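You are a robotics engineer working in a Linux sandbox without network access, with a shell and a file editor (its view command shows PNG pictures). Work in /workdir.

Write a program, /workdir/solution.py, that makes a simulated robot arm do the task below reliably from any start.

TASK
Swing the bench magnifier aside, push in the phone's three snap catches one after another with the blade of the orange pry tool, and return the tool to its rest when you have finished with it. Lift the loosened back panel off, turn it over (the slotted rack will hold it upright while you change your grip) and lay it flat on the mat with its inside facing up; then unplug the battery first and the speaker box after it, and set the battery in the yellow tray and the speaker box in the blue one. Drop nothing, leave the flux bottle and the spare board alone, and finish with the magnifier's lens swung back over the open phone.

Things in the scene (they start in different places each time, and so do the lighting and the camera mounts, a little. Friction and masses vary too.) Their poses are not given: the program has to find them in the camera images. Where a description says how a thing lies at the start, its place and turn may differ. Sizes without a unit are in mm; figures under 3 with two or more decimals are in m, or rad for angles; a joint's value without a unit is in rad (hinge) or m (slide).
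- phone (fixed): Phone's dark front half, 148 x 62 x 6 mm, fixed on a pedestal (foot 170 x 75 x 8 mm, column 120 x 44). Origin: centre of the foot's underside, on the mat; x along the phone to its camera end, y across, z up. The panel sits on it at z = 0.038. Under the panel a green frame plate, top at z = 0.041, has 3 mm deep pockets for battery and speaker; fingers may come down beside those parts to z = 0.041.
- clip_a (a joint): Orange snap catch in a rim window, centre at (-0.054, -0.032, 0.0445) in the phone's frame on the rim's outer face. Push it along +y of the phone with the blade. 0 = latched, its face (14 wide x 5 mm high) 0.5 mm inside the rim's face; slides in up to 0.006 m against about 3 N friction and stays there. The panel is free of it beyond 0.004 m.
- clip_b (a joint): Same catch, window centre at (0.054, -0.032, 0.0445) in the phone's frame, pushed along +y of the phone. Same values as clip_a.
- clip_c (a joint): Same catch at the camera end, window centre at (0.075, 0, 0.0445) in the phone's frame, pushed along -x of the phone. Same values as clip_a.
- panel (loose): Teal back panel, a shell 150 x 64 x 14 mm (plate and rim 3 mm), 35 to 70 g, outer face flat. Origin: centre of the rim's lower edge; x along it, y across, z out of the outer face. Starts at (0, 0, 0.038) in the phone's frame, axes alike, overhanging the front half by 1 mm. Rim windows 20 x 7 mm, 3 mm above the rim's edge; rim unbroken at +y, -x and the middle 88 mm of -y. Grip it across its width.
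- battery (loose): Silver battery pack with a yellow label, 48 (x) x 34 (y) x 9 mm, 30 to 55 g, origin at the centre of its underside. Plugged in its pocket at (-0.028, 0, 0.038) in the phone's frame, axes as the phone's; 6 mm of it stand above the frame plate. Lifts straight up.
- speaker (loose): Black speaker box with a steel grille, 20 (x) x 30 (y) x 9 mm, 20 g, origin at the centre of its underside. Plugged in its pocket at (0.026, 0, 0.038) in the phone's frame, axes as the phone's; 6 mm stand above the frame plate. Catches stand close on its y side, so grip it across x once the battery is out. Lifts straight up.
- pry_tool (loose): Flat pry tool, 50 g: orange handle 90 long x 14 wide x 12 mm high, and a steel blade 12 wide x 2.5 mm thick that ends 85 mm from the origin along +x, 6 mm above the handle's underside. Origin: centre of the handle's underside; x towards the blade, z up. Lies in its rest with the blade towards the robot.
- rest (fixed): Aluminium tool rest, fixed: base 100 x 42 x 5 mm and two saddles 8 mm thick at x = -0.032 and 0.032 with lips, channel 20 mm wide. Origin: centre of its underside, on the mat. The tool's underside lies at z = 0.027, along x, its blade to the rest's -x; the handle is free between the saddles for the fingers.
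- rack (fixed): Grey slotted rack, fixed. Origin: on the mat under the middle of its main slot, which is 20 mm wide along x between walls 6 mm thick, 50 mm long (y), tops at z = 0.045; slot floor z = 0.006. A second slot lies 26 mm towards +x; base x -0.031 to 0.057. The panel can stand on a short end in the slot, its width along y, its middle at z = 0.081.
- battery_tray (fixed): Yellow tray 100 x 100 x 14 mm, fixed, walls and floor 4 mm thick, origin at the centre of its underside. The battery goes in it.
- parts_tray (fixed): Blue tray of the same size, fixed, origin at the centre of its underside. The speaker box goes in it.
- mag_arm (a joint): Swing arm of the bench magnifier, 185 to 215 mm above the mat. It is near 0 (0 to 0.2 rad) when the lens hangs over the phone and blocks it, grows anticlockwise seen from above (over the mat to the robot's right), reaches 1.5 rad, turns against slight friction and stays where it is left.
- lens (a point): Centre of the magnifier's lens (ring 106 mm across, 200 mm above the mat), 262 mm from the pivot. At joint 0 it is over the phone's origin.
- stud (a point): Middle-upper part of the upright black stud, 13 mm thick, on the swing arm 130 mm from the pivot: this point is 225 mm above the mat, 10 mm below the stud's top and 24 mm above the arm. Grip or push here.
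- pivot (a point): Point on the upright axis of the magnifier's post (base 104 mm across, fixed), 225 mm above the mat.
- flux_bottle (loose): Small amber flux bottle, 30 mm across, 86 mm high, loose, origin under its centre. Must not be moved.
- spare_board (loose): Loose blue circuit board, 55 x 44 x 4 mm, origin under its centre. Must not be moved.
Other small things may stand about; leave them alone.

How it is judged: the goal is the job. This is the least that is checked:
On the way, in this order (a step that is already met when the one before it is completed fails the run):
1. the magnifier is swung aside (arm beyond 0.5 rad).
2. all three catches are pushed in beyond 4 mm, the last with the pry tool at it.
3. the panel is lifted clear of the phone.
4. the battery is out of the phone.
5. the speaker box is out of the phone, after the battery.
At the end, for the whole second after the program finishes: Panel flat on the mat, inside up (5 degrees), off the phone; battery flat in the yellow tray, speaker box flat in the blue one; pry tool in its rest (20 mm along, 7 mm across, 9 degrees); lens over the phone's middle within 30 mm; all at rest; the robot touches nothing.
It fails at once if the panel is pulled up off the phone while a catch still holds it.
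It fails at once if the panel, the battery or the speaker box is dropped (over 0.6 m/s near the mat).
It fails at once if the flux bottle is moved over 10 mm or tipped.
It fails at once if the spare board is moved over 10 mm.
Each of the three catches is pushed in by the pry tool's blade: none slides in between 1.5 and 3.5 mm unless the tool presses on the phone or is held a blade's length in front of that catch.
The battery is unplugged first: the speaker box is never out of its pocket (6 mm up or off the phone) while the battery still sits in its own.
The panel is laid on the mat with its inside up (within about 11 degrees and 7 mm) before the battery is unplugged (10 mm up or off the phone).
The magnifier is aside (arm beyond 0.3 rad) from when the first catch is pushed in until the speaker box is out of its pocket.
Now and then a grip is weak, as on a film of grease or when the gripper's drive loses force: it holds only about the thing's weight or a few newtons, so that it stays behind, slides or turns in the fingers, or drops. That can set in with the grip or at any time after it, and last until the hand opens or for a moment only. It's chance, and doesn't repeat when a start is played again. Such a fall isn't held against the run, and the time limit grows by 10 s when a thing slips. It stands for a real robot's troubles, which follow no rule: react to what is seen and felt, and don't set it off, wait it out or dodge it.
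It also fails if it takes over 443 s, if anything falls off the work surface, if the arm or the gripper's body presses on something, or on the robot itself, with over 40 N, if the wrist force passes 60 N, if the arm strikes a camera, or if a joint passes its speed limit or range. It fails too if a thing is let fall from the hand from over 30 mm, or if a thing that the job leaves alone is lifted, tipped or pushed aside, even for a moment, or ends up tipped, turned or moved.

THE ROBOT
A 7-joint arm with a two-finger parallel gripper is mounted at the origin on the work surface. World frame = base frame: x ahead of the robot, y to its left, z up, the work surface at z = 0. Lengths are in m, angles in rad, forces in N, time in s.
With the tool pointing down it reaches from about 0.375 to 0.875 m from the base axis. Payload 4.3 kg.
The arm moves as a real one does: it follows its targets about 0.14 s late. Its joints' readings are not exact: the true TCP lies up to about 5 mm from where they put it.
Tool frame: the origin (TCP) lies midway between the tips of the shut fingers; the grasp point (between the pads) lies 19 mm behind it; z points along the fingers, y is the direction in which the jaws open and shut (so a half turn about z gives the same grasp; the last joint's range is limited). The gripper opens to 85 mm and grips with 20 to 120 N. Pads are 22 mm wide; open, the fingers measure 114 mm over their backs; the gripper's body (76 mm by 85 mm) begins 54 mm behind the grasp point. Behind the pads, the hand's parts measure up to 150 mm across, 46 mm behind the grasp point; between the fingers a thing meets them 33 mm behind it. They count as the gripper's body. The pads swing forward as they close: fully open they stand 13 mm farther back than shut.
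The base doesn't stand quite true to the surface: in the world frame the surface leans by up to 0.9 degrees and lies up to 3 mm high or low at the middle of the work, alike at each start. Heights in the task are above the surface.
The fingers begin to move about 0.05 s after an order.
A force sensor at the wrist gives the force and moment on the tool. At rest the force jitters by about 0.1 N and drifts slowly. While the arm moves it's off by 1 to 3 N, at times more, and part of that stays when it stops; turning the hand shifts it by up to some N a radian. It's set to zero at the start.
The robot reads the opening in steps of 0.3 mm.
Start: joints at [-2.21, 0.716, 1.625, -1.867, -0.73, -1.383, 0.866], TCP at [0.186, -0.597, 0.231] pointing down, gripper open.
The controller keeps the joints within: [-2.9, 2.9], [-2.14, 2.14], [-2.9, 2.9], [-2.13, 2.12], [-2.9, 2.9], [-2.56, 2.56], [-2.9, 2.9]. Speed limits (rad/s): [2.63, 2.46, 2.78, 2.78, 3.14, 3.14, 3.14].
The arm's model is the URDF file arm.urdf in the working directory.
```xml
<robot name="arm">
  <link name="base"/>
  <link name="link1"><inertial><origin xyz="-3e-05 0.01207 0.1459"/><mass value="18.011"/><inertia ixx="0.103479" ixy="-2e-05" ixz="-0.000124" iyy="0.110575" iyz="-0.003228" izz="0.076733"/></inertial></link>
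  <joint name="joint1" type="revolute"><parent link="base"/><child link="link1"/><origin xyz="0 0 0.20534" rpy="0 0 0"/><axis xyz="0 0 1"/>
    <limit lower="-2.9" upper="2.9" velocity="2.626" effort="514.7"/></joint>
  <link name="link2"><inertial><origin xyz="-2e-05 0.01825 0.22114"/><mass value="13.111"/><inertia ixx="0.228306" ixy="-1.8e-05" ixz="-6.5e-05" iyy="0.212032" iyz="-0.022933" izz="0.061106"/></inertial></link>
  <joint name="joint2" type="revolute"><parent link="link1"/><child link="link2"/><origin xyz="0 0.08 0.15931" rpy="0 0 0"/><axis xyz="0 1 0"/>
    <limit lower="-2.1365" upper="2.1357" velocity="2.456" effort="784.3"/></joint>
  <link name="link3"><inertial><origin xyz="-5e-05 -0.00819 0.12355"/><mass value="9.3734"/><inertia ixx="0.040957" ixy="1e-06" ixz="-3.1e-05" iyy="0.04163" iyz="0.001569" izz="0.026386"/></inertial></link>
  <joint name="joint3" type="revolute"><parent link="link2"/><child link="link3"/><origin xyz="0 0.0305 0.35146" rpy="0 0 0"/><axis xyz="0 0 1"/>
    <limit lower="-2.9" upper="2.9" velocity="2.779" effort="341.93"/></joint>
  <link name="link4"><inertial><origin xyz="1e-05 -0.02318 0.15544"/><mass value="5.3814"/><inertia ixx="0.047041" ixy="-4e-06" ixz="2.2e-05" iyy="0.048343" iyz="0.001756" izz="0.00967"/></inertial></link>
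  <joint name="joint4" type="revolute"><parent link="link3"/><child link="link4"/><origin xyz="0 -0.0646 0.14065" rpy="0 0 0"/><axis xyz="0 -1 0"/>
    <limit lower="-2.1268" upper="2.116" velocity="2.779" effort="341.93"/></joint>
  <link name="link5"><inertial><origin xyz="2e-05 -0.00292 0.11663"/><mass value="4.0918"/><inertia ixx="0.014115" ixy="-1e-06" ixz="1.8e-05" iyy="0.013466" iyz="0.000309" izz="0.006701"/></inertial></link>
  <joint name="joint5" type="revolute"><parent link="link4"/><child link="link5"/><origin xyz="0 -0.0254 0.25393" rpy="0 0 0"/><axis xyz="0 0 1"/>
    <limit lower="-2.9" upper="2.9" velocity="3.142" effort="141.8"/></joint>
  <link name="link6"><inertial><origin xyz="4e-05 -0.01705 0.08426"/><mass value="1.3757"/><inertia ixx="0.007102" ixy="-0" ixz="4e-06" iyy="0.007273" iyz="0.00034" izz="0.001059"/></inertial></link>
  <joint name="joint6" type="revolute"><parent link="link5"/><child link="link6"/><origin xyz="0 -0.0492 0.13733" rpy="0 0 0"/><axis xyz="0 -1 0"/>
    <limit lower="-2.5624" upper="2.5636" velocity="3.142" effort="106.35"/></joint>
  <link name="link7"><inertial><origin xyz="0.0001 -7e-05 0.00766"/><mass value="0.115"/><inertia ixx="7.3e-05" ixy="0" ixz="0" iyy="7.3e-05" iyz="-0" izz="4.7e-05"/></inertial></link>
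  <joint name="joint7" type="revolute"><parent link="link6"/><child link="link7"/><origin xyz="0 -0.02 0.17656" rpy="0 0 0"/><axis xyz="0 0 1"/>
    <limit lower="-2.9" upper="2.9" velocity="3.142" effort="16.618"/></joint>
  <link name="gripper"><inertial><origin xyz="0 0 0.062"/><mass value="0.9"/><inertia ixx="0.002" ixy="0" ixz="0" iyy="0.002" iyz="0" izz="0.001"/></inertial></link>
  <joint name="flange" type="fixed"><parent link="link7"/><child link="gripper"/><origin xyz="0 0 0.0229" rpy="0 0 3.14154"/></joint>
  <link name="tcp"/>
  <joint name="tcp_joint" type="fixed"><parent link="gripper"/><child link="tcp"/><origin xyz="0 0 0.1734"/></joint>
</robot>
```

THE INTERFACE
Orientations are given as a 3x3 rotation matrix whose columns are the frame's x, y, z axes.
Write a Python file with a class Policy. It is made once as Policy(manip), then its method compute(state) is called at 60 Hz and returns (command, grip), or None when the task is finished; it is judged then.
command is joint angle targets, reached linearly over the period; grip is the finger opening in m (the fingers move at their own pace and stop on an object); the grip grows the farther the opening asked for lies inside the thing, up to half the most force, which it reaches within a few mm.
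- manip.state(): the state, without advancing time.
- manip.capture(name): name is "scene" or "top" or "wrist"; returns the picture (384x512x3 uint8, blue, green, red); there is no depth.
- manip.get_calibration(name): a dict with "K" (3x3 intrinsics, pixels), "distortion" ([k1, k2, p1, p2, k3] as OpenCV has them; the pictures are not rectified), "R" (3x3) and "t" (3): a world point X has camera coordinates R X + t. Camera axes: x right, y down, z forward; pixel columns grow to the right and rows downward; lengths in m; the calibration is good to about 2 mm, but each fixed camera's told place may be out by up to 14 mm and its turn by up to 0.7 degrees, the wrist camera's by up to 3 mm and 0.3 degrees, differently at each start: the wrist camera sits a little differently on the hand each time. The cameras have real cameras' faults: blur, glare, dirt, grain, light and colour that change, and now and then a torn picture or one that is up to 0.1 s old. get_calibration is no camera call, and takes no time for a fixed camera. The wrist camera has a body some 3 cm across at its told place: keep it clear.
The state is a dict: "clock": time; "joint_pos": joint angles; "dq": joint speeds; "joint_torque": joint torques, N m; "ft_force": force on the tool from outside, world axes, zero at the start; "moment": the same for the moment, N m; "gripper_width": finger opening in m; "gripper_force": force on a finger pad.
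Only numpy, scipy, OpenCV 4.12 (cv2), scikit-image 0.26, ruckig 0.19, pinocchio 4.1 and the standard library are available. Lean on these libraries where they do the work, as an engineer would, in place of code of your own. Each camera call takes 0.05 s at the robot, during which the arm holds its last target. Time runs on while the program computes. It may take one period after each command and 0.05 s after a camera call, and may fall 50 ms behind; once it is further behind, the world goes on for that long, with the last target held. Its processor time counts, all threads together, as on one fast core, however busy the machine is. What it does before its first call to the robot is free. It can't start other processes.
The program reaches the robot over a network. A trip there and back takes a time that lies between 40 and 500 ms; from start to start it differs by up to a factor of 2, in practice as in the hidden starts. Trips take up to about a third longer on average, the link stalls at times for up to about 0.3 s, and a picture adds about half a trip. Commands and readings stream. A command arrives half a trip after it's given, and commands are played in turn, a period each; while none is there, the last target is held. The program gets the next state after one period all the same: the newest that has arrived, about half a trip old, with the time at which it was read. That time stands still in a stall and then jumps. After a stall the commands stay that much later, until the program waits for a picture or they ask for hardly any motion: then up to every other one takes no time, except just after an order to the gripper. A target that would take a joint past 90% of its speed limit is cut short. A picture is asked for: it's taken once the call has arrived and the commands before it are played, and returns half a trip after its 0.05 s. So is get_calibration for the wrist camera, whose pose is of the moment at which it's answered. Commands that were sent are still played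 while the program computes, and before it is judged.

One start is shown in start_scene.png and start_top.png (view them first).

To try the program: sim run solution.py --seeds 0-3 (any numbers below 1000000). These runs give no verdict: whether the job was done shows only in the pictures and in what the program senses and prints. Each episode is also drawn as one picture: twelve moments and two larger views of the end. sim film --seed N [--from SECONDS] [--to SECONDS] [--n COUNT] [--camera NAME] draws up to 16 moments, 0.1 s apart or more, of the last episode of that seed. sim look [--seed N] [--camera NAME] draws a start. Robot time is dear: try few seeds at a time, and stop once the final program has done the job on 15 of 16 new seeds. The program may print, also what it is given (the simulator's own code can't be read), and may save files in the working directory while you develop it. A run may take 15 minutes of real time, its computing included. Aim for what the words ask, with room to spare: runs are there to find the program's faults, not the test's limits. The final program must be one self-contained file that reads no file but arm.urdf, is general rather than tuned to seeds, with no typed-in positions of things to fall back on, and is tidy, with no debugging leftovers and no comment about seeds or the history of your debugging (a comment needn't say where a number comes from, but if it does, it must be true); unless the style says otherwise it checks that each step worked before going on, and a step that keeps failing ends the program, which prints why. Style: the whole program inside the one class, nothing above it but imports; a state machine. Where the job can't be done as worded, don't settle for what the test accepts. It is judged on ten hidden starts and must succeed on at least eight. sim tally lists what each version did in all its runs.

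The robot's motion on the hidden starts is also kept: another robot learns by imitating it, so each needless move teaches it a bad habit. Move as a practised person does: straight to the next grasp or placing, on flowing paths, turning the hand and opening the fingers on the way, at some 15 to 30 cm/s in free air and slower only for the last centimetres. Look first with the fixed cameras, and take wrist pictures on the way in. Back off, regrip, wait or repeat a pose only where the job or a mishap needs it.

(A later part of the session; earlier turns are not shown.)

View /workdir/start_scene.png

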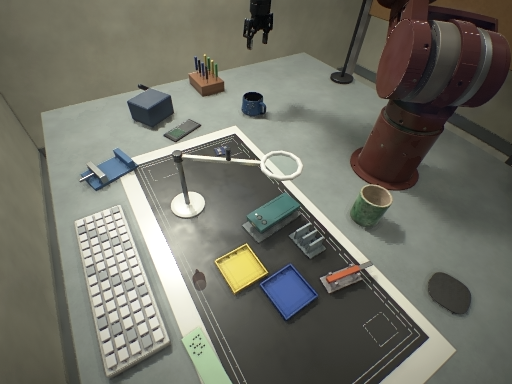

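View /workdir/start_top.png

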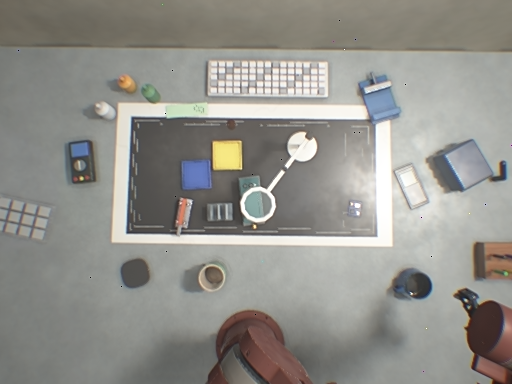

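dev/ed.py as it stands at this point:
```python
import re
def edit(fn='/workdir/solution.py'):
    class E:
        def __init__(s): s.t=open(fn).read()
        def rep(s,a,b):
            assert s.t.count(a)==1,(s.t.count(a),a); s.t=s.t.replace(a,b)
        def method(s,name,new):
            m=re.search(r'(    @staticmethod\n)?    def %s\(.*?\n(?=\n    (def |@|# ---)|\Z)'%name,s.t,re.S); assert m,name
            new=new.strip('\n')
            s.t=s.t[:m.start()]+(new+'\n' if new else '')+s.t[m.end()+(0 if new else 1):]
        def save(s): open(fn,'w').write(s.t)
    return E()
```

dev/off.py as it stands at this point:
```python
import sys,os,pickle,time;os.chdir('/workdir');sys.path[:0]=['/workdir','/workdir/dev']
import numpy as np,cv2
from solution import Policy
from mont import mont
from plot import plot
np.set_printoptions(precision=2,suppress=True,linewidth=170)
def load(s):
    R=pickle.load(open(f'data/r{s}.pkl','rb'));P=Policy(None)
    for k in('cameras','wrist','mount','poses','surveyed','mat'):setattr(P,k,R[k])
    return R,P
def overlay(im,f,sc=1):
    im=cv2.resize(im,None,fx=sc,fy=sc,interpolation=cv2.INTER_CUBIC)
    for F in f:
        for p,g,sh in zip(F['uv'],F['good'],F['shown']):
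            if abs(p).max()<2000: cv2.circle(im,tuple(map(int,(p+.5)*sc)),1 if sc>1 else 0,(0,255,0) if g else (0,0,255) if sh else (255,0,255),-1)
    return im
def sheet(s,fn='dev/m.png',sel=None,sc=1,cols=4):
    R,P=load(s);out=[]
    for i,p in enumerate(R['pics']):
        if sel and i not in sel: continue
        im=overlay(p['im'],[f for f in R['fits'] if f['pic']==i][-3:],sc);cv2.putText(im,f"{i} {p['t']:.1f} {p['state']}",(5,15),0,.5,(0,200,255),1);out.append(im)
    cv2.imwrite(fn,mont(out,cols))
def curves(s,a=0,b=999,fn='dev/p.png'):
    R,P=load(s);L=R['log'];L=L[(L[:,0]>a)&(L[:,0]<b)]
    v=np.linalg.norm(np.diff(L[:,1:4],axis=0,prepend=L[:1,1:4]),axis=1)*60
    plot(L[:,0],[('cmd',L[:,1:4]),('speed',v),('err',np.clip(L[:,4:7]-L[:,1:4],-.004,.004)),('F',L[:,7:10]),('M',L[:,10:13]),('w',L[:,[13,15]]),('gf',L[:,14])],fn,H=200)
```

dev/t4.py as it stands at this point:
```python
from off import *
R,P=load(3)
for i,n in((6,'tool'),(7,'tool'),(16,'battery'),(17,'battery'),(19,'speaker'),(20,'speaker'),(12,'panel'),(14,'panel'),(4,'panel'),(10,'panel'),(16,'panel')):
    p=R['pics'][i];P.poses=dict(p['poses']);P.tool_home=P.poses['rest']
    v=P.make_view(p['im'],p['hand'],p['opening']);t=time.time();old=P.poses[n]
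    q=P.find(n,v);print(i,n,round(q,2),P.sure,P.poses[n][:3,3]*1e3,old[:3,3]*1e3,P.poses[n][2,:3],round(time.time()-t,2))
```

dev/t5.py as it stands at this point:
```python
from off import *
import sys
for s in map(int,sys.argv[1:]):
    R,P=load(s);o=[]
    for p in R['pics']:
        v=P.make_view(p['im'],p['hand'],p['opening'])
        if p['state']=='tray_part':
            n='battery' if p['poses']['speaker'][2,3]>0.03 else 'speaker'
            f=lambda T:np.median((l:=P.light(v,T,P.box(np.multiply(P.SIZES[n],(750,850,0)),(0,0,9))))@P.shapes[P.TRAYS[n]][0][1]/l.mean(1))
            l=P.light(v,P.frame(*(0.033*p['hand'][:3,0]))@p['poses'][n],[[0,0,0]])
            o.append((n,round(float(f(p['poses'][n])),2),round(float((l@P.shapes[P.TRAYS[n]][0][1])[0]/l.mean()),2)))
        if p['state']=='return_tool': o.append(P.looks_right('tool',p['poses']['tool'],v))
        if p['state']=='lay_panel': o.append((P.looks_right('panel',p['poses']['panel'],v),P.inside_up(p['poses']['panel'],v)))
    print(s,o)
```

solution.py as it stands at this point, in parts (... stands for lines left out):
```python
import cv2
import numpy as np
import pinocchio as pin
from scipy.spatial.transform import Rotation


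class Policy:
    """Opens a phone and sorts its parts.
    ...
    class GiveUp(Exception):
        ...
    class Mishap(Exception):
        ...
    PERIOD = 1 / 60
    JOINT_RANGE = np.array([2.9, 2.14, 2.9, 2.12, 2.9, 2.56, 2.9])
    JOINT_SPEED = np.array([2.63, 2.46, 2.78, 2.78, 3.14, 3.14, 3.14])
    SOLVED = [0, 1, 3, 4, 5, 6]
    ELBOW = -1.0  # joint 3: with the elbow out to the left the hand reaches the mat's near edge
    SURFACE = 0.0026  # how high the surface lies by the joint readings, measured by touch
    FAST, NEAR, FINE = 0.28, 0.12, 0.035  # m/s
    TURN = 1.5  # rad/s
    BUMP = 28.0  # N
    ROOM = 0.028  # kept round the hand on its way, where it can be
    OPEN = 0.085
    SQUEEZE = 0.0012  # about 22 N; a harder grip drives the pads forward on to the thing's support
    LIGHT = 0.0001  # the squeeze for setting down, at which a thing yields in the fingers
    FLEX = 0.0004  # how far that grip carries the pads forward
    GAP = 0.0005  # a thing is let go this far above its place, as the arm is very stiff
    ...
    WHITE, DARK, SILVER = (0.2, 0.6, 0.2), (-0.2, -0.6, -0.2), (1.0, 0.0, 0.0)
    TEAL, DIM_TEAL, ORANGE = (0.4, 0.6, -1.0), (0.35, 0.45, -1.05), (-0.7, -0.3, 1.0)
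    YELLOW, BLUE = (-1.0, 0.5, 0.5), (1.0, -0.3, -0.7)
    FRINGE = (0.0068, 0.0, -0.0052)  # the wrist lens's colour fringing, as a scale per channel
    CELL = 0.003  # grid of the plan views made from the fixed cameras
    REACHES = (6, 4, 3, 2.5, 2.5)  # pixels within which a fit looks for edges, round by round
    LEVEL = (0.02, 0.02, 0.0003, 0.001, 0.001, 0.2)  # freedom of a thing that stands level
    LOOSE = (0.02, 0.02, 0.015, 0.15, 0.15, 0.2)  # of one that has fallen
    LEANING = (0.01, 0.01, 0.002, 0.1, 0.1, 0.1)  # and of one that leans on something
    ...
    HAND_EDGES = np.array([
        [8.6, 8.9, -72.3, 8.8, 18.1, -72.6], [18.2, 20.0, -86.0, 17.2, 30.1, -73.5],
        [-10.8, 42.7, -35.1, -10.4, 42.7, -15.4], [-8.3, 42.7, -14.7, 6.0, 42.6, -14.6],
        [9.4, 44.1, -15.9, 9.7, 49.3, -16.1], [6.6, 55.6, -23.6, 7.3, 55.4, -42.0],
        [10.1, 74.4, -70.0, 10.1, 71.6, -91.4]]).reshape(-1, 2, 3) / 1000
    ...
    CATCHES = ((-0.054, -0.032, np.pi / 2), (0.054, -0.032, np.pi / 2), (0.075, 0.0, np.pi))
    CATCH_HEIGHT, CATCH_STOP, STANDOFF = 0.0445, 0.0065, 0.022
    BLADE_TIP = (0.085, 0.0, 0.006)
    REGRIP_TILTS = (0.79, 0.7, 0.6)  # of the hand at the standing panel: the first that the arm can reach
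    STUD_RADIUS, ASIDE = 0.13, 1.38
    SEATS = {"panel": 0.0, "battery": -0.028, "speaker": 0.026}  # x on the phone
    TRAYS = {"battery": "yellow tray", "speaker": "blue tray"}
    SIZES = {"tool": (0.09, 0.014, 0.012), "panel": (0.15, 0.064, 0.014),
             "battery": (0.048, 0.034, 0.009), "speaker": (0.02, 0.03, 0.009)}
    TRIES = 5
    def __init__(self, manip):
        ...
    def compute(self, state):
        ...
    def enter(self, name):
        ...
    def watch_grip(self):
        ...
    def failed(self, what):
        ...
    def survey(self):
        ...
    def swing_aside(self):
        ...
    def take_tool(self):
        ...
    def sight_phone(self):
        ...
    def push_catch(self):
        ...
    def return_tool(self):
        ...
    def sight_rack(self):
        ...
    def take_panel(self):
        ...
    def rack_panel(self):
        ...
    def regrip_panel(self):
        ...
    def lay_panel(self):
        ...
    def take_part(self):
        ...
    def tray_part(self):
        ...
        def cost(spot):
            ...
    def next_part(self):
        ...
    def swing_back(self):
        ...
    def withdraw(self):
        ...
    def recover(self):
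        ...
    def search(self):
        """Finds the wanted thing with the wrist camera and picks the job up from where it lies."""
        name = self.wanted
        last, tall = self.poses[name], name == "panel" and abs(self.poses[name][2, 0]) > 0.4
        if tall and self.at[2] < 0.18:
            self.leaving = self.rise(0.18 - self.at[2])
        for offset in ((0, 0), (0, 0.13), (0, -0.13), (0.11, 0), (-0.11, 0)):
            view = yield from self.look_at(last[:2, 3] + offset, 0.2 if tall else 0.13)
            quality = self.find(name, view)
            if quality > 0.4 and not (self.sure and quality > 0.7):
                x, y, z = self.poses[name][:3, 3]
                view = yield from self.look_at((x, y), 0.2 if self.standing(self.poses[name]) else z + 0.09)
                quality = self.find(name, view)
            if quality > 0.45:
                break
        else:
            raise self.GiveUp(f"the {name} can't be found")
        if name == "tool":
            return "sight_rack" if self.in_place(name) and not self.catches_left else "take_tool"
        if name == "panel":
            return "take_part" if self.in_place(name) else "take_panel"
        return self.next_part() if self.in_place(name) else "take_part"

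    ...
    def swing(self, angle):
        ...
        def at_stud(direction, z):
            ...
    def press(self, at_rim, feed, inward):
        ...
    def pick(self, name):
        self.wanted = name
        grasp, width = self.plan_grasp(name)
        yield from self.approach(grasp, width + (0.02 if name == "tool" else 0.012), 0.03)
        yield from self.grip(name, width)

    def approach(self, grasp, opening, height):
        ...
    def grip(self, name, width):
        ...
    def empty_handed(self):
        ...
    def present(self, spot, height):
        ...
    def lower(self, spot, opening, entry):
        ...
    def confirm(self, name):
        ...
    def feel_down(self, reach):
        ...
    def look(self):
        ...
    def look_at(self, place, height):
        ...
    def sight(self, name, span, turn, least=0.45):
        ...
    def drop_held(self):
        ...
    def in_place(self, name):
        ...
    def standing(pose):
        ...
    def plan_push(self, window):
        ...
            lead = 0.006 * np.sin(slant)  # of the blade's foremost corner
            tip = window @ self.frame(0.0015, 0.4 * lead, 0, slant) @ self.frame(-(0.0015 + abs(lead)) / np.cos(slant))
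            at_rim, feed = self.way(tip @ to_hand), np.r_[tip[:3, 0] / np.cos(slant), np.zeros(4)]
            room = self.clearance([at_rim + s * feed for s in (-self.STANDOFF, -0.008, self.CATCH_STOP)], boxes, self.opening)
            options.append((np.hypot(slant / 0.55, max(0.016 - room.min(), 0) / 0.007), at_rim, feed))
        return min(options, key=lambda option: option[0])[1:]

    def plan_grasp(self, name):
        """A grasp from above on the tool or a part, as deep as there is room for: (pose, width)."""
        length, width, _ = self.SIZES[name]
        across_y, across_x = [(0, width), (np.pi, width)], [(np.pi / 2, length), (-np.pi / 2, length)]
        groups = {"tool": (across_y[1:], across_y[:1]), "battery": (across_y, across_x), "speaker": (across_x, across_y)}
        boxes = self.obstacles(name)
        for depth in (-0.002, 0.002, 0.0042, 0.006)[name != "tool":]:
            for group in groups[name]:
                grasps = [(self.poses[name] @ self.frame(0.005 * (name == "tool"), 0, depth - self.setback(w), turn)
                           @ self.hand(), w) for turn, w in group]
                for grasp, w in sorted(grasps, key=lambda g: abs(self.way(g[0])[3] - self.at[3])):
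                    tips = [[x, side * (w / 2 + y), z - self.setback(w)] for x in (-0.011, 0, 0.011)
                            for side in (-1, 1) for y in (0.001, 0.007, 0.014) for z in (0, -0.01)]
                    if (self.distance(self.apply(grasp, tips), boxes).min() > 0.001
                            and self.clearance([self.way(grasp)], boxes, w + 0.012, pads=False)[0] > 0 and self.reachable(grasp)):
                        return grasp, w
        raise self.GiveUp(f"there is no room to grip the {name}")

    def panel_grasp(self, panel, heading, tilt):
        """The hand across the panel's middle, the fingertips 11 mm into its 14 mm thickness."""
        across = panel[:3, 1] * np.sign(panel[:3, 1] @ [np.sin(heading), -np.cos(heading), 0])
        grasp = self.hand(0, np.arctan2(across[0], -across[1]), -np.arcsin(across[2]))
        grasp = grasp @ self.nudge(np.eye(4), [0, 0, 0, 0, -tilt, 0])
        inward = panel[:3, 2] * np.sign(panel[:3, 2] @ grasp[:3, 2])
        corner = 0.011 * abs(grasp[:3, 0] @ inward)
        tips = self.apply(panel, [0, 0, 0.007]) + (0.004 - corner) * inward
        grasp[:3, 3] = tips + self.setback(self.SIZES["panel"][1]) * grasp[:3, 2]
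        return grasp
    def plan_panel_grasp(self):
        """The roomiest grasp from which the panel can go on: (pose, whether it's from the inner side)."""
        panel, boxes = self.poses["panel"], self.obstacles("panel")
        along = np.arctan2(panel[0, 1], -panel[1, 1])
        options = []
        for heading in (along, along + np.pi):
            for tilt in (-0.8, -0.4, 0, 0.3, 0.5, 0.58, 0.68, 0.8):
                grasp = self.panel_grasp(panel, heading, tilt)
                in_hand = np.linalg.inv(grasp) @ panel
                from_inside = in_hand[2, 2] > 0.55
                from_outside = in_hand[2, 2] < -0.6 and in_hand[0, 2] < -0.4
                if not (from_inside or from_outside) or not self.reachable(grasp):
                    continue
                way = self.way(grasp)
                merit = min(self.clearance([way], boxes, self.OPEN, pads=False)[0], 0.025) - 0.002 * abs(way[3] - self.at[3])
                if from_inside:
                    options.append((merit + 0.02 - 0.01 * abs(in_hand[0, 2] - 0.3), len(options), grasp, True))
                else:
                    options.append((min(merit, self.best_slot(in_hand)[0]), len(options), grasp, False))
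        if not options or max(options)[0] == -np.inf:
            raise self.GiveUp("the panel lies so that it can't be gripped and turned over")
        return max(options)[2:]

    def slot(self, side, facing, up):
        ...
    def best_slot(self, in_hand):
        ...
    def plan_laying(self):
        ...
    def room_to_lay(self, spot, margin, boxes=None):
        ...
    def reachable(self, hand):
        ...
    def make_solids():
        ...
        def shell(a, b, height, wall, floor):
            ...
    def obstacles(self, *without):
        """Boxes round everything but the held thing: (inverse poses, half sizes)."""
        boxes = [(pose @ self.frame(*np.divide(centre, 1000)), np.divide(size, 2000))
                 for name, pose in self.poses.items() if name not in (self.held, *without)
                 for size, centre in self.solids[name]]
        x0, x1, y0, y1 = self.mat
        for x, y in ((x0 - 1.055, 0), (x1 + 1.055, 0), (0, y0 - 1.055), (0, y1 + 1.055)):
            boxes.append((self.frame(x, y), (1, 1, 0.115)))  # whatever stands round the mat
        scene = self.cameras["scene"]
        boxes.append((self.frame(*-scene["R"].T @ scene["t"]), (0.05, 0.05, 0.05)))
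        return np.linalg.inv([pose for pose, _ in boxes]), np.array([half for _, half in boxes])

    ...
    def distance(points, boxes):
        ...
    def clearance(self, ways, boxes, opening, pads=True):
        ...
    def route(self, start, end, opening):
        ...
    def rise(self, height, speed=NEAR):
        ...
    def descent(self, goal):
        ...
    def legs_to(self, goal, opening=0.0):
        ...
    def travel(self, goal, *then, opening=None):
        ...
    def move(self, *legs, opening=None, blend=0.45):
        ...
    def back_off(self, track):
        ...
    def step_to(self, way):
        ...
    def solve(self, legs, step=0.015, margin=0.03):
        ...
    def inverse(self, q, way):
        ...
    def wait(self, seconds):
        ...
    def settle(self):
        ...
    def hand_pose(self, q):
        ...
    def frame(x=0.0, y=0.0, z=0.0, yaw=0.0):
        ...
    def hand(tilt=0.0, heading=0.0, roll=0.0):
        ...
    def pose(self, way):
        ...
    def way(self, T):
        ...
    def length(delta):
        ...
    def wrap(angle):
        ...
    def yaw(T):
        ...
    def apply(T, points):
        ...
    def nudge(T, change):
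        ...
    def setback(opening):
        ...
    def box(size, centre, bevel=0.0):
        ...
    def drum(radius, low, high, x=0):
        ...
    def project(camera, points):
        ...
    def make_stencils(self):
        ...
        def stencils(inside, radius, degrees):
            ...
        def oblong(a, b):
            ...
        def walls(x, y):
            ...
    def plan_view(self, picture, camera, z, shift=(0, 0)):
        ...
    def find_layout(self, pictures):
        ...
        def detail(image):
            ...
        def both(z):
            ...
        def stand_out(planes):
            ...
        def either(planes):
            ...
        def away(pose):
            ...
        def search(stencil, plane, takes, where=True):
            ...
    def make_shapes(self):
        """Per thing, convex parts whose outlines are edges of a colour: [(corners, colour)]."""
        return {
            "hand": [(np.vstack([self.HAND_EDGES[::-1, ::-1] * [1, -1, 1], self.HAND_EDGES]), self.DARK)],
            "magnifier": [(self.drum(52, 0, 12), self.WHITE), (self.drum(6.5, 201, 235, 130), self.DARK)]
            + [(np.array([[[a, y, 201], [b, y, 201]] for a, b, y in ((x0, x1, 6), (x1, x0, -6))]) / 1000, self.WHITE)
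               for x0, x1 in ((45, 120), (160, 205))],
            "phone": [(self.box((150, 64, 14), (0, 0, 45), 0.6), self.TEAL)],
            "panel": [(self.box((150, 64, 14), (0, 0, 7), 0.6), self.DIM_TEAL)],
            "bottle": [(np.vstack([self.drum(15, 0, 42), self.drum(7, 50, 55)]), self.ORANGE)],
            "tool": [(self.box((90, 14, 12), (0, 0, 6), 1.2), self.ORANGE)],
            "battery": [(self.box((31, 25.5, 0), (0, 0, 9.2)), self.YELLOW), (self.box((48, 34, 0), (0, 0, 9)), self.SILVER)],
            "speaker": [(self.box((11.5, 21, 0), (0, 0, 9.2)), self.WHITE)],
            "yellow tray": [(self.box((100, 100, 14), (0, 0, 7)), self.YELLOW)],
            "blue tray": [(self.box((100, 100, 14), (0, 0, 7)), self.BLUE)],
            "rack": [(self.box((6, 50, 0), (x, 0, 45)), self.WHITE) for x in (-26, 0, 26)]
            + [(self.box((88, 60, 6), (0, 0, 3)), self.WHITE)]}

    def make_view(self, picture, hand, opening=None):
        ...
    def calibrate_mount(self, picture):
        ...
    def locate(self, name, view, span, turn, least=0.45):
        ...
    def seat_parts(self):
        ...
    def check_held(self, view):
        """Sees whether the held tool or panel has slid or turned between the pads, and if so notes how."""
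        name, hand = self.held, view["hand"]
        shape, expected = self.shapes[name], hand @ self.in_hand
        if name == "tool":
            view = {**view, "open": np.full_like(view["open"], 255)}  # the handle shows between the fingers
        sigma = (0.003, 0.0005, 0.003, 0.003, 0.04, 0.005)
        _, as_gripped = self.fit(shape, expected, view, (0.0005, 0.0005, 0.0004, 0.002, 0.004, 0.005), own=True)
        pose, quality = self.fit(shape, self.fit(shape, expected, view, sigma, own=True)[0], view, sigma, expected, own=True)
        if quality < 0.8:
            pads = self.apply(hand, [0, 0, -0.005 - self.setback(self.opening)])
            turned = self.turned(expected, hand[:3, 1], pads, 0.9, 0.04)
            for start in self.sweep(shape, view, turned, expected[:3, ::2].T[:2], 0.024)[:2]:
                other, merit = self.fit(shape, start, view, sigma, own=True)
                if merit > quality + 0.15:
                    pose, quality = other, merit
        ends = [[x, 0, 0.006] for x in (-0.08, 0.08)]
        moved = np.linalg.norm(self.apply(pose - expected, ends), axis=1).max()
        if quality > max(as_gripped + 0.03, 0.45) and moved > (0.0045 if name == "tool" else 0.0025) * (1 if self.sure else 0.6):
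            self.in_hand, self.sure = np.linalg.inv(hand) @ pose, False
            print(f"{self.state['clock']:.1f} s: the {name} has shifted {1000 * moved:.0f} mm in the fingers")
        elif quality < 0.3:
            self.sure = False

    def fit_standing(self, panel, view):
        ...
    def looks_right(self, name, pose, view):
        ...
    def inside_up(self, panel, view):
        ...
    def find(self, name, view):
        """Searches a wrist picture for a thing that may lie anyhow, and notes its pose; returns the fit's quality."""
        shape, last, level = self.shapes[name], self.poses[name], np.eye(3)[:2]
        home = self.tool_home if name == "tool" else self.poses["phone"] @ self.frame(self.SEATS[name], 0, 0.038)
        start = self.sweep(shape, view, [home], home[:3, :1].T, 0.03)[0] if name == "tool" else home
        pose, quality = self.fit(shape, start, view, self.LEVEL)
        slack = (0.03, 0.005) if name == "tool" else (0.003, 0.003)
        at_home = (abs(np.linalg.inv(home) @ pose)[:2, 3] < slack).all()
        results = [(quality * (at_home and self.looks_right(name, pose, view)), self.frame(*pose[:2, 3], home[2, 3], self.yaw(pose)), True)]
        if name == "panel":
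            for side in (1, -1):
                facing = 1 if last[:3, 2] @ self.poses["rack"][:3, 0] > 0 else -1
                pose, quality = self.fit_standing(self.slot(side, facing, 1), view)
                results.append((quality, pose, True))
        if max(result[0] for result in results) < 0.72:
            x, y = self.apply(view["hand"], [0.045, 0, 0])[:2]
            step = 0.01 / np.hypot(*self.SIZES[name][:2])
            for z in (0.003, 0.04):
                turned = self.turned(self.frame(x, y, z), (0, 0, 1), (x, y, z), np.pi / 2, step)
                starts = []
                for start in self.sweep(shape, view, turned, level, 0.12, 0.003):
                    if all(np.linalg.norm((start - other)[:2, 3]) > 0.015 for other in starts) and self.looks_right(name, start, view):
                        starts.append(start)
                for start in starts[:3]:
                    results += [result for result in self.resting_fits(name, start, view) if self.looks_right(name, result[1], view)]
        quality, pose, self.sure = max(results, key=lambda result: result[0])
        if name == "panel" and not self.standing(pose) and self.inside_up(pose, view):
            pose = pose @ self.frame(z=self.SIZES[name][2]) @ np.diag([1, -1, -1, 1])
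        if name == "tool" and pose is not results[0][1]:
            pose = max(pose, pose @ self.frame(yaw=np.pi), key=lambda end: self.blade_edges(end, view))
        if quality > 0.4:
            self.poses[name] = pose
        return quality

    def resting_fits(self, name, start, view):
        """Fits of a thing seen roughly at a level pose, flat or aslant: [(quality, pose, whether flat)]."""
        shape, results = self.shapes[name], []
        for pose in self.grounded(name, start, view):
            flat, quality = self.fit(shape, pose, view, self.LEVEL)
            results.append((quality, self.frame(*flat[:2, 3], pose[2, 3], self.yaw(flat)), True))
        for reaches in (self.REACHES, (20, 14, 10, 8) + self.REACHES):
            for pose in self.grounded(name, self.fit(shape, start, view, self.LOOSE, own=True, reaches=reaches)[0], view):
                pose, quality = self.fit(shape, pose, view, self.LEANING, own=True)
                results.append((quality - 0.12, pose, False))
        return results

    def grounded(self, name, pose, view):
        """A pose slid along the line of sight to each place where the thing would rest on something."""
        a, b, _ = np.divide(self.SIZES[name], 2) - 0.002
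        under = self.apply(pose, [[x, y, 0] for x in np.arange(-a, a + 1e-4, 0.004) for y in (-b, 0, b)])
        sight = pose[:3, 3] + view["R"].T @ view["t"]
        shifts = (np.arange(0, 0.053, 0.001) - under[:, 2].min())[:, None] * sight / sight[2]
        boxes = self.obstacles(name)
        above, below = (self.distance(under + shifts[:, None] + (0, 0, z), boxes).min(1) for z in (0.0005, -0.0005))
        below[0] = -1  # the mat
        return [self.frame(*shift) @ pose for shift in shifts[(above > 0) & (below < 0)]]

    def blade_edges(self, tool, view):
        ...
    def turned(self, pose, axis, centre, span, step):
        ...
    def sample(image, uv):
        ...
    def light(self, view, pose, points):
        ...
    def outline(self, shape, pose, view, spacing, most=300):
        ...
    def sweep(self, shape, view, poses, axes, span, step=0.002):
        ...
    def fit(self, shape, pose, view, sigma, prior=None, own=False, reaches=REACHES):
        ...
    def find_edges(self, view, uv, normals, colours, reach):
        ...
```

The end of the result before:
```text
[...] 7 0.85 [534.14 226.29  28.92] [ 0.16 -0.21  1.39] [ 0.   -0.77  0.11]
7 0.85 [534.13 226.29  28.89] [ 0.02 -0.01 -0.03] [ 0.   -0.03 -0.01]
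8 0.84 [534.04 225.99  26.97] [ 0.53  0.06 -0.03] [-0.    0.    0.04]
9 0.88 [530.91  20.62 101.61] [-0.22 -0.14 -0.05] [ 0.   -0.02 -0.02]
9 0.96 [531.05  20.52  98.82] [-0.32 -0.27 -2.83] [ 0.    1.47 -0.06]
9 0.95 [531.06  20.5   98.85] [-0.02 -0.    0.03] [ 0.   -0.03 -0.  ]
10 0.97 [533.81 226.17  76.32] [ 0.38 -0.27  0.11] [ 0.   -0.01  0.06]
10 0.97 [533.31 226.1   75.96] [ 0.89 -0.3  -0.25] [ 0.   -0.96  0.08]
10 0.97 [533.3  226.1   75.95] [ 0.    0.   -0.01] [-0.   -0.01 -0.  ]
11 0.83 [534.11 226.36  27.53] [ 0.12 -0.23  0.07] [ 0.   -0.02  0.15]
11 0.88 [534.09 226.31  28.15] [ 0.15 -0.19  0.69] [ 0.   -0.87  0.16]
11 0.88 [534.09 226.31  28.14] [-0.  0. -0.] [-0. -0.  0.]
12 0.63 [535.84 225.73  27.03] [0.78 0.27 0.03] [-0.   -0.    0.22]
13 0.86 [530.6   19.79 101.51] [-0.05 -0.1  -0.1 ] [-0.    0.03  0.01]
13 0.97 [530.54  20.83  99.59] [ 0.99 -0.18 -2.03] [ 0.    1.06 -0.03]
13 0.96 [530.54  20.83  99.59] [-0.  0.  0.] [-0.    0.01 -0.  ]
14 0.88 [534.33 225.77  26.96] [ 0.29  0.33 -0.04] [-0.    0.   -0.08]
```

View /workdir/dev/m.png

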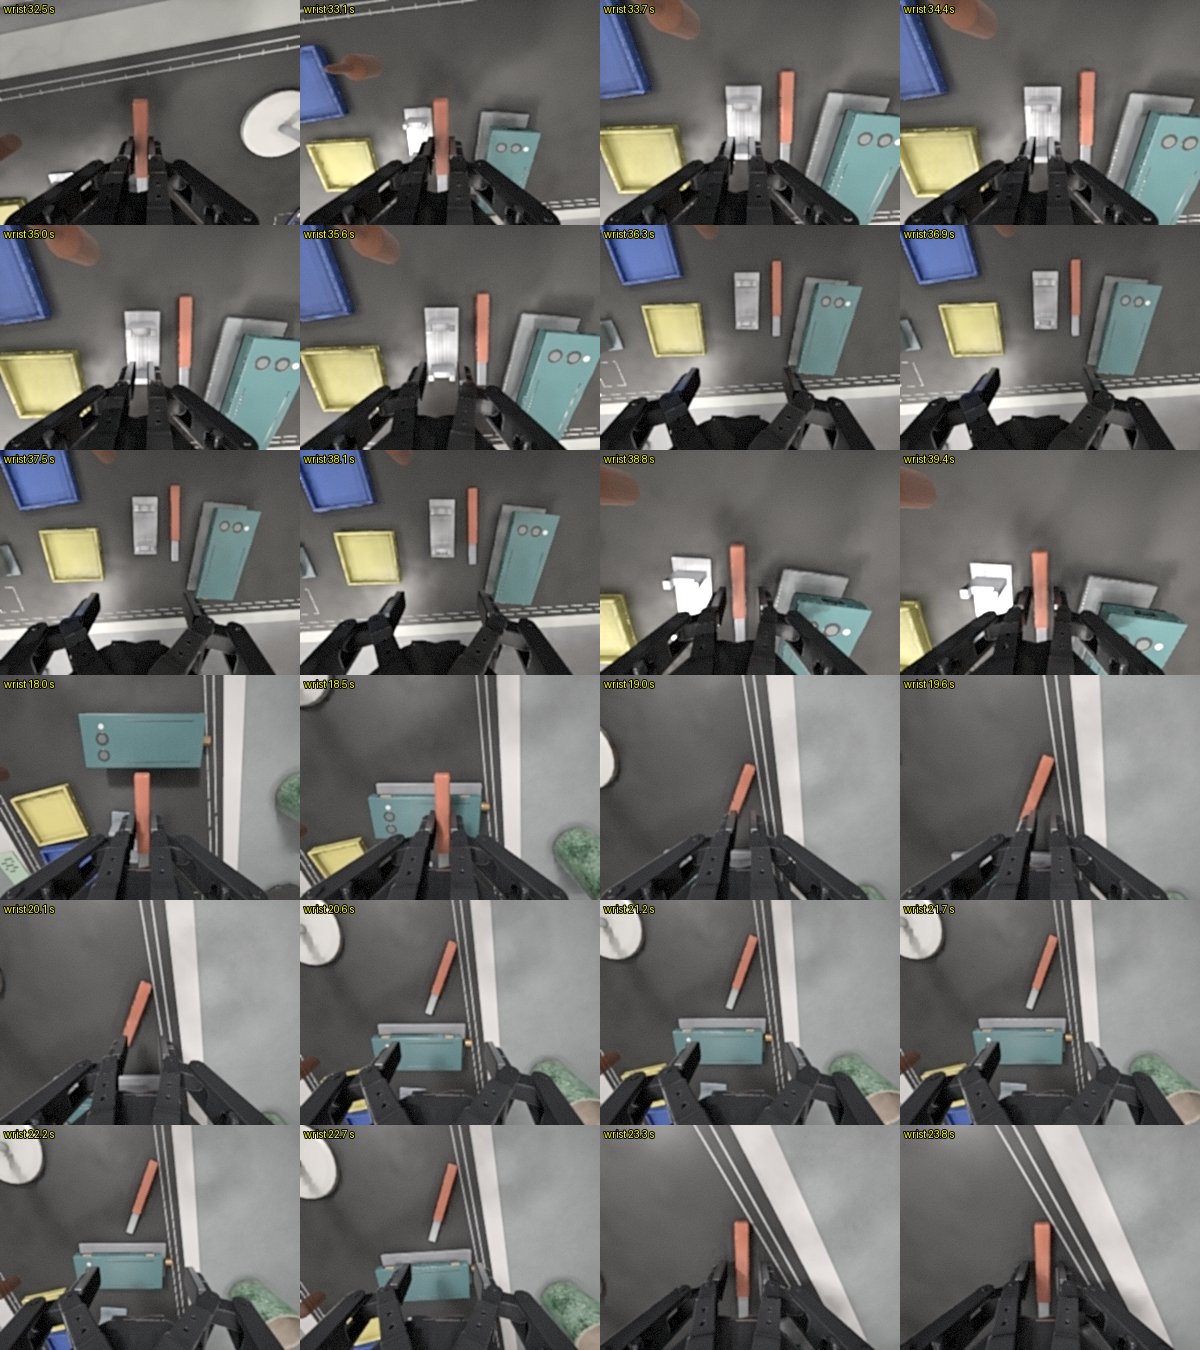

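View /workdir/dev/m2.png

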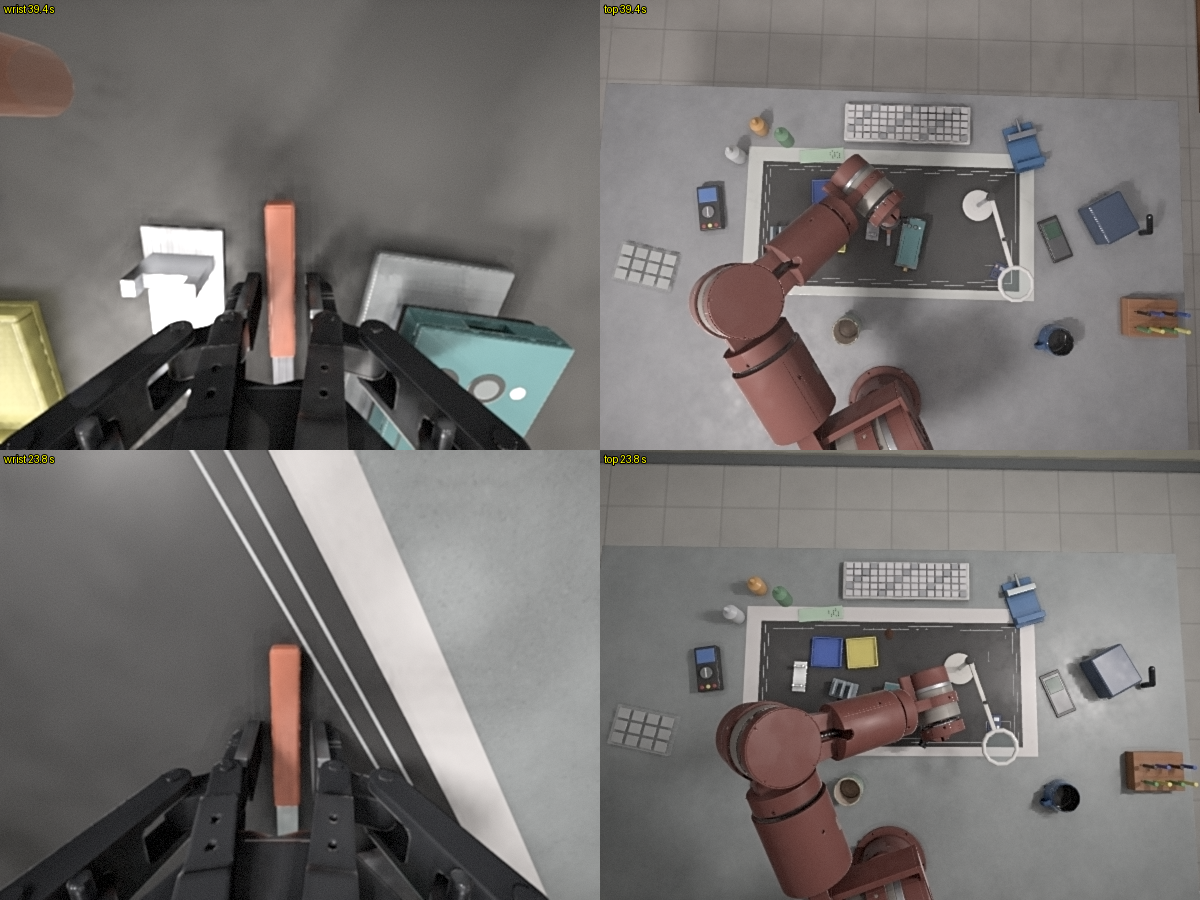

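```bash
cd /workdir/dev && python - <<'E'
from ed import edit
e=edit()
e.method('plan_grasp','''
    def plan_grasp(self, name):
        """A grasp from above on the tool or a part, as deep as there is room for: (pose, width, opening)."""
        length, width, _ = self.SIZES[name]
        across_y, across_x = [(0, width), (np.pi, width)], [(np.pi / 2, length), (-np.pi / 2, length)]
        groups = {"tool": (across_y[1:], across_y[:1]), "battery": (across_y, across_x), "speaker": (across_x, across_y)}
        boxes, middle = self.obstacles(name), self.poses[name] @ self.frame(0.005 * (name == "tool"))
        for tilt, play, group, height in itertools.product(
                (0, 0.4, -0.4), (0.02, 0.012, 0.005)[name != "tool":], groups[name], (-0.002, 0.002, 0.0042, 0.006)[name != "tool":]):
            grasps = [(middle @ self.frame(z=height + 0.011 * abs(tilt), yaw=turn) @ self.hand(tilt) @ self.frame(z=self.setback(w)), w)
                      for turn, w in group]
            for grasp, w in sorted(grasps, key=lambda option: abs(self.way(option[0])[3] - self.at[3])):
                if (self.tips_clear(grasp, w, w + play, boxes)
                        and self.clearance([self.way(grasp)], boxes, w + play, pads=False)[0] > 0 and self.reachable(grasp)):
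                    return grasp, w, w + play
        raise self.GiveUp(f"there is no room to grip the {name}")

    def tips_clear(self, grasp, width, opening, boxes):
        """Whether the fingertips miss the mat and the boxes as they close from an opening to a width."""
        tips = self.apply(grasp, [[x, side * (w / 2 + y), z - self.setback(w)] for w in (width, opening) for side in (-1, 1)
                                  for x in (-0.011, 0, 0.011) for y, z in ((0.001, 0), (0.004, 0), (0.008, 0), (0.009, -0.01))])
        return min(self.distance(tips, boxes).min(), tips[:, 2].min()) > 0.001
''')
e.rep('import cv2\n','import itertools\n\nimport cv2\n')
e.rep('''        grasp, width = self.plan_grasp(name)
        yield from self.approach(grasp, width + (0.02 if name == "tool" else 0.012), 0.03)''','''        grasp, width, opening = self.plan_grasp(name)
        yield from self.approach(grasp, opening, 0.03)''')
e.rep('''                grasp = self.panel_grasp(panel, heading, tilt)
                in_hand = np.linalg.inv(grasp) @ panel
''','''                grasps = [self.panel_grasp(panel, heading, tilt) @ self.frame(z=-back) for back in (0, 0.003, 0.006)]
                grasp = next((g for g in grasps if self.tips_clear(g, self.SIZES["panel"][1], self.OPEN, boxes)), None)
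                if grasp is None:
                    continue
                in_hand = np.linalg.inv(grasp) @ panel
''')
e.rep('''        x0, x1, y0, y1 = self.mat
        for x, y in ((x0 - 1.055, 0), (x1 + 1.055, 0), (0, y0 - 1.055), (0, y1 + 1.055)):
            boxes.append((self.frame(x, y), (1, 1, 0.115)))  # whatever stands round the mat
''','''        inside = [self.mat[::2] - 0.055, self.mat[1::2] + 0.055]
        if self.wanted and not self.held:
            inside += [self.poses[self.wanted][:2, 3] + margin for margin in (-0.06, 0.06)]
        (x0, y0), (x1, y1) = np.min(inside, 0), np.max(inside, 0)
        for x, y in ((x0 - 1, 0), (x1 + 1, 0), (0, y0 - 1), (0, y1 + 1)):
            boxes.append((self.frame(x, y), (1, 1, 0.115)))  # whatever stands round the mat
''')
e.rep('''        boxes = self.obstacles(name)
        above, below''','''        boxes = self.obstacles(name, "surroundings")
        above, below''')
e.rep('''        for x, y in ((x0 - 1, 0), (x1 + 1, 0), (0, y0 - 1), (0, y1 + 1)):
            boxes.append((self.frame(x, y), (1, 1, 0.115)))  # whatever stands round the mat
''','''        if "surroundings" not in without:
            boxes += [(self.frame(x, y), (1, 1, 0.115)) for x, y in ((x0 - 1, 0), (x1 + 1, 0), (0, y0 - 1), (0, y1 + 1))]
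''')
e.rep('''"""Boxes round everything but the held thing: (inverse poses, half sizes)."""''','''"""Boxes round the things, whatever stands round the mat, and the scene camera: (inverse poses, half sizes)."""''')
e.rep('(0.0045 if name == "tool" else 0.0025)','(0.0065 if name == "tool" else 0.0025)')
e.rep('''            if quality > 0.4 and not (self.sure and quality > 0.7):''','''            if quality > 0.5 and not (self.sure and quality > 0.7 and self.in_place(name)):''')
e.rep('''            if quality > 0.45:
                break''','''            if quality > 0.55:
                break''')
e.rep('''        if quality > 0.4:
            self.poses[name] = pose''','''        if quality > 0.5:
            self.poses[name] = pose''')
# undersides
e.rep('''            "yellow tray": [(self.box''','''            "battery's underside": [(self.box((48, 34, 0), (0, 0, 9)), self.SILVER)],
            "speaker's underside": [(self.box((21, 31, 9), (0, 0, 4.5), 0.5), self.DARK)],
            "yellow tray": [(self.box''')
a=e.t.index('        if max(result[0] for result in results) < 0.72:');b=e.t.index('        quality, pose, self.sure = max(results')
e.t=e.t[:a]+'''        for face, worth in ((name, 1), (f"{name}'s underside", 0.9)):
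            if face in self.shapes and max(result[0] for result in results) < 0.72:
                results += [(worth * quality, pose, flat) for start in self.candidates(name, face, view)
                            for quality, pose, flat in self.resting_fits(name, face, start, view) if self.looks_right(face, pose, view)]
'''+e.t[b:]
e.rep('shape, last, level = self.shapes[name], self.poses[name], np.eye(3)[:2]','shape, last = self.shapes[name], self.poses[name]')
e.rep('''    def resting_fits(self, name, start, view):''','''    def candidates(self, name, face, view):
        """Rough level poses, low and high, at which a picture may show a face of a thing."""
        x, y = self.apply(view["hand"], [0.045, 0, 0])[:2]
        for z in (0.003, 0.04):
            turned = self.turned(self.frame(x, y, z), (0, 0, 1), (x, y, z), np.pi / 2, 0.01 / np.hypot(*self.SIZES[name][:2]))
            starts = []
            for start in self.sweep(self.shapes[face], view, turned, np.eye(3)[:2], 0.12, 0.003):
                if all(np.linalg.norm((start - other)[:2, 3]) > 0.015 for other in starts) and self.looks_right(face, start, view):
                    starts.append(start)
            yield from starts[:3]

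    def resting_fits(self, name, face, start, view):''')
e.rep('''        shape, results = self.shapes[name], []
        for pose in self.grounded''','''        shape, results = self.shapes[face], []
        for pose in self.grounded''')
e.method('looks_right','''
    def looks_right(self, face, pose, view):
        """Whether the picture has a face's colour where a fit puts it."""
        corners, colour = self.shapes[face][0]
        centre = corners.mean(0)
        rays = np.vstack([corners - centre, (corners - centre) * [1, 0, 1], (corners - centre) * [0, 1, 1]])
        inner, rim = (self.light(view, pose, np.vstack([centre + scale * rays for scale in scales]))
                      for scales in ((0.2, 0.4, 0.6, 0.8), (1.35,)))
        hue = inner - inner.mean(1, keepdims=True)
        if colour in (self.WHITE, self.SILVER, self.DARK):
            grey = abs(hue).mean() < 0.2 * inner.mean()
            darkest, brightest = np.percentile(inner.mean(1), (15, 85))
            if face == "speaker":
                return grey and np.median(inner) > 1.3 * np.percentile(rim.mean(1), 90)
            return grey and brightest < 2 * darkest and (colour != self.DARK or np.median(inner) < 1.2 * np.median(rim))
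        if face == "panel" and (abs(np.linalg.inv(pose) @ self.poses["battery"])[:2, 3] < (0.06, 0.02)).all():
            if self.looks_right("battery", self.poses["battery"], view):
                return False  # the open phone has the panel's outline, and nearly its colour
        return np.mean(hue @ colour > 0.8 * np.linalg.norm(hue, axis=1) * np.linalg.norm(colour)) > 0.3
''')
e.rep('''        for x in np.arange(-a, a + 1e-4, 0.004)''' if 0 else '''        below[0] = -1  # the mat''','''        below[0] = -1  # the mat''')
e.save()
E
cat > t4.py <<'E'
from off import *
for s,i,n in eval(sys.argv[1]):
    R,P=load(s);p=R['pics'][i];P.poses=dict(p['poses']);P.tool_home=P.poses['rest'];P.wanted=n
    v=P.make_view(p['im'],p['hand'],p['opening']);t=time.time();old=P.poses[n]
    q=P.find(n,v);print(s,i,n,round(q,2),P.sure,P.poses[n][:3,3]*1e3,old[:3,3]*1e3,P.poses[n][2,:3],round(np.degrees(P.yaw(P.poses[n]))),round(time.time()-t,2))
E
python t4.py "[(8,4,'tool'),(8,5,'tool'),(8,12,'tool'),(8,7,'tool'),(9,16,'panel'),(9,17,'panel'),(9,22,'battery'),(9,22,'speaker'),(9,22,'panel'),(9,24,'speaker'),(9,25,'speaker'),(9,26,'speaker'),(9,26,'battery'),(9,25,'battery'),(9,24,'battery'),(9,26,'panel'),(2,11,'battery'),(3,11,'speaker'),(1,11,'speaker')]"; python t5.py 0 1 2 3 4 5 6 7 18 110 143 | cut -c1-60
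```

```text
8 4 tool 0.91 True [335.88  94.88   0.  ] [464.98  52.74 117.72] [0. 0. 1.] 12 1.21
8 5 tool 0.99 True [337.17  92.9    0.  ] [369.11 101.91   0.  ] [0. 0. 1.] -168 1.48
8 12 tool 1.0 True [338.39  94.45   0.  ] [668.27  93.96   0.  ] [0. 0. 1.] -168 1.27
8 7 tool 0.44 True [596.88 144.49   0.  ] [596.88 144.49   0.  ] [0. 0. 1.] 2 1.44
9 16 panel 0.87 False [468.49 193.65  20.92] [473.5  238.93 140.05] [-0.    0.54  0.84] -31 3.41
9 17 panel 0.8 False [469.04 193.62  19.29] [468.49 193.65  20.92] [0.01 0.54 0.84] -31 4.38
9 22 battery 0.99 True [512.42 -53.08  38.  ] [520.28 -27.34  70.81] [0. 0. 1.] 8 0.01
9 22 speaker 0.86 True [565.83 -44.44  38.  ] [565.66 -45.2   38.  ] [0. 0. 1.] 9 0.01
9 22 panel 0.5 False [467.25  93.53   6.27] [467.97  93.21  14.  ] [ 0.09 -0.05  0.99] -70 4.33
9 24 speaker 0.56 True [772.19  86.3    0.  ] [677.77 172.18   5.54] [0. 0. 1.] -2 0.67
9 25 speaker 0.61 True [578.65 246.66   5.  ] [581.93 245.7    5.  ] [0. 0. 1.] 13 0.78
9 26 speaker 0.62 True [490.53 224.21  39.  ] [488.08 220.99  39.  ] [0. 0. 1.] -4 0.7
9 26 battery 0.6 False [363.58 148.36   6.5 ] [611.99 361.16   4.  ] [ 0.09 -0.23  0.97] 86 1.77
9 25 battery 0.9 True [612.48 360.33   4.  ] [611.99 361.16   4.  ] [0. 0. 1.] 10 1.02
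9 24 battery 0.39 True [611.99 361.16   4.  ] [611.99 361.16   4.  ] [0. 0. 1.] 10 1.47
9 26 panel 0.97 True [463.49  92.15  14.  ] [467.97  93.21  14.  ] [ 0.  0. -1.] -72 4.4
2 11 battery 0.97 True [550.21 371.18   4.  ] [551.19 368.81   4.  ] [0. 0. 1.] -89 1.08
3 11 speaker 0.82 False [588.75 329.44   5.15] [588.93 331.3    4.  ] [-0.03 -0.16  0.99] -2 0.34
1 11 speaker 0.76 False [602.88 353.44   3.86] [603.15 353.8    4.  ] [ 0.02 -0.1   1.  ] -6 0.37
0 [np.True_, (np.True_, np.True_), ('battery', 0.11, 0.93), 
1 [np.True_, (np.True_, np.True_), ('battery', 0.03, 1.01), 
2 [np.True_, (np.True_, np.True_), ('battery', 0.06, 0.47), 
3 [np.True_, (np.True_, np.True_), ('battery', 0.09, 0.91), 
4 [np.True_, (np.True_, np.True_), ('battery', 0.1, 0.77), (
5 [np.True_, (np.True_, np.True_), ('battery', 0.15, 1.05), 
6 [np.True_, (np.True_, np.True_), ('battery', 0.03, 0.58), 
7 [np.True_, (np.True_, np.True_), ('battery', -0.14, 0.67),
18 [np.True_, (np.True_, np.True_), ('battery', 0.14, 0.94),
110 [np.True_, np.True_, np.True_, (np.True_, np.True_), ('b
143 [np.True_, (np.True_, np.True_), ('battery', 0.04, 0.41)
```

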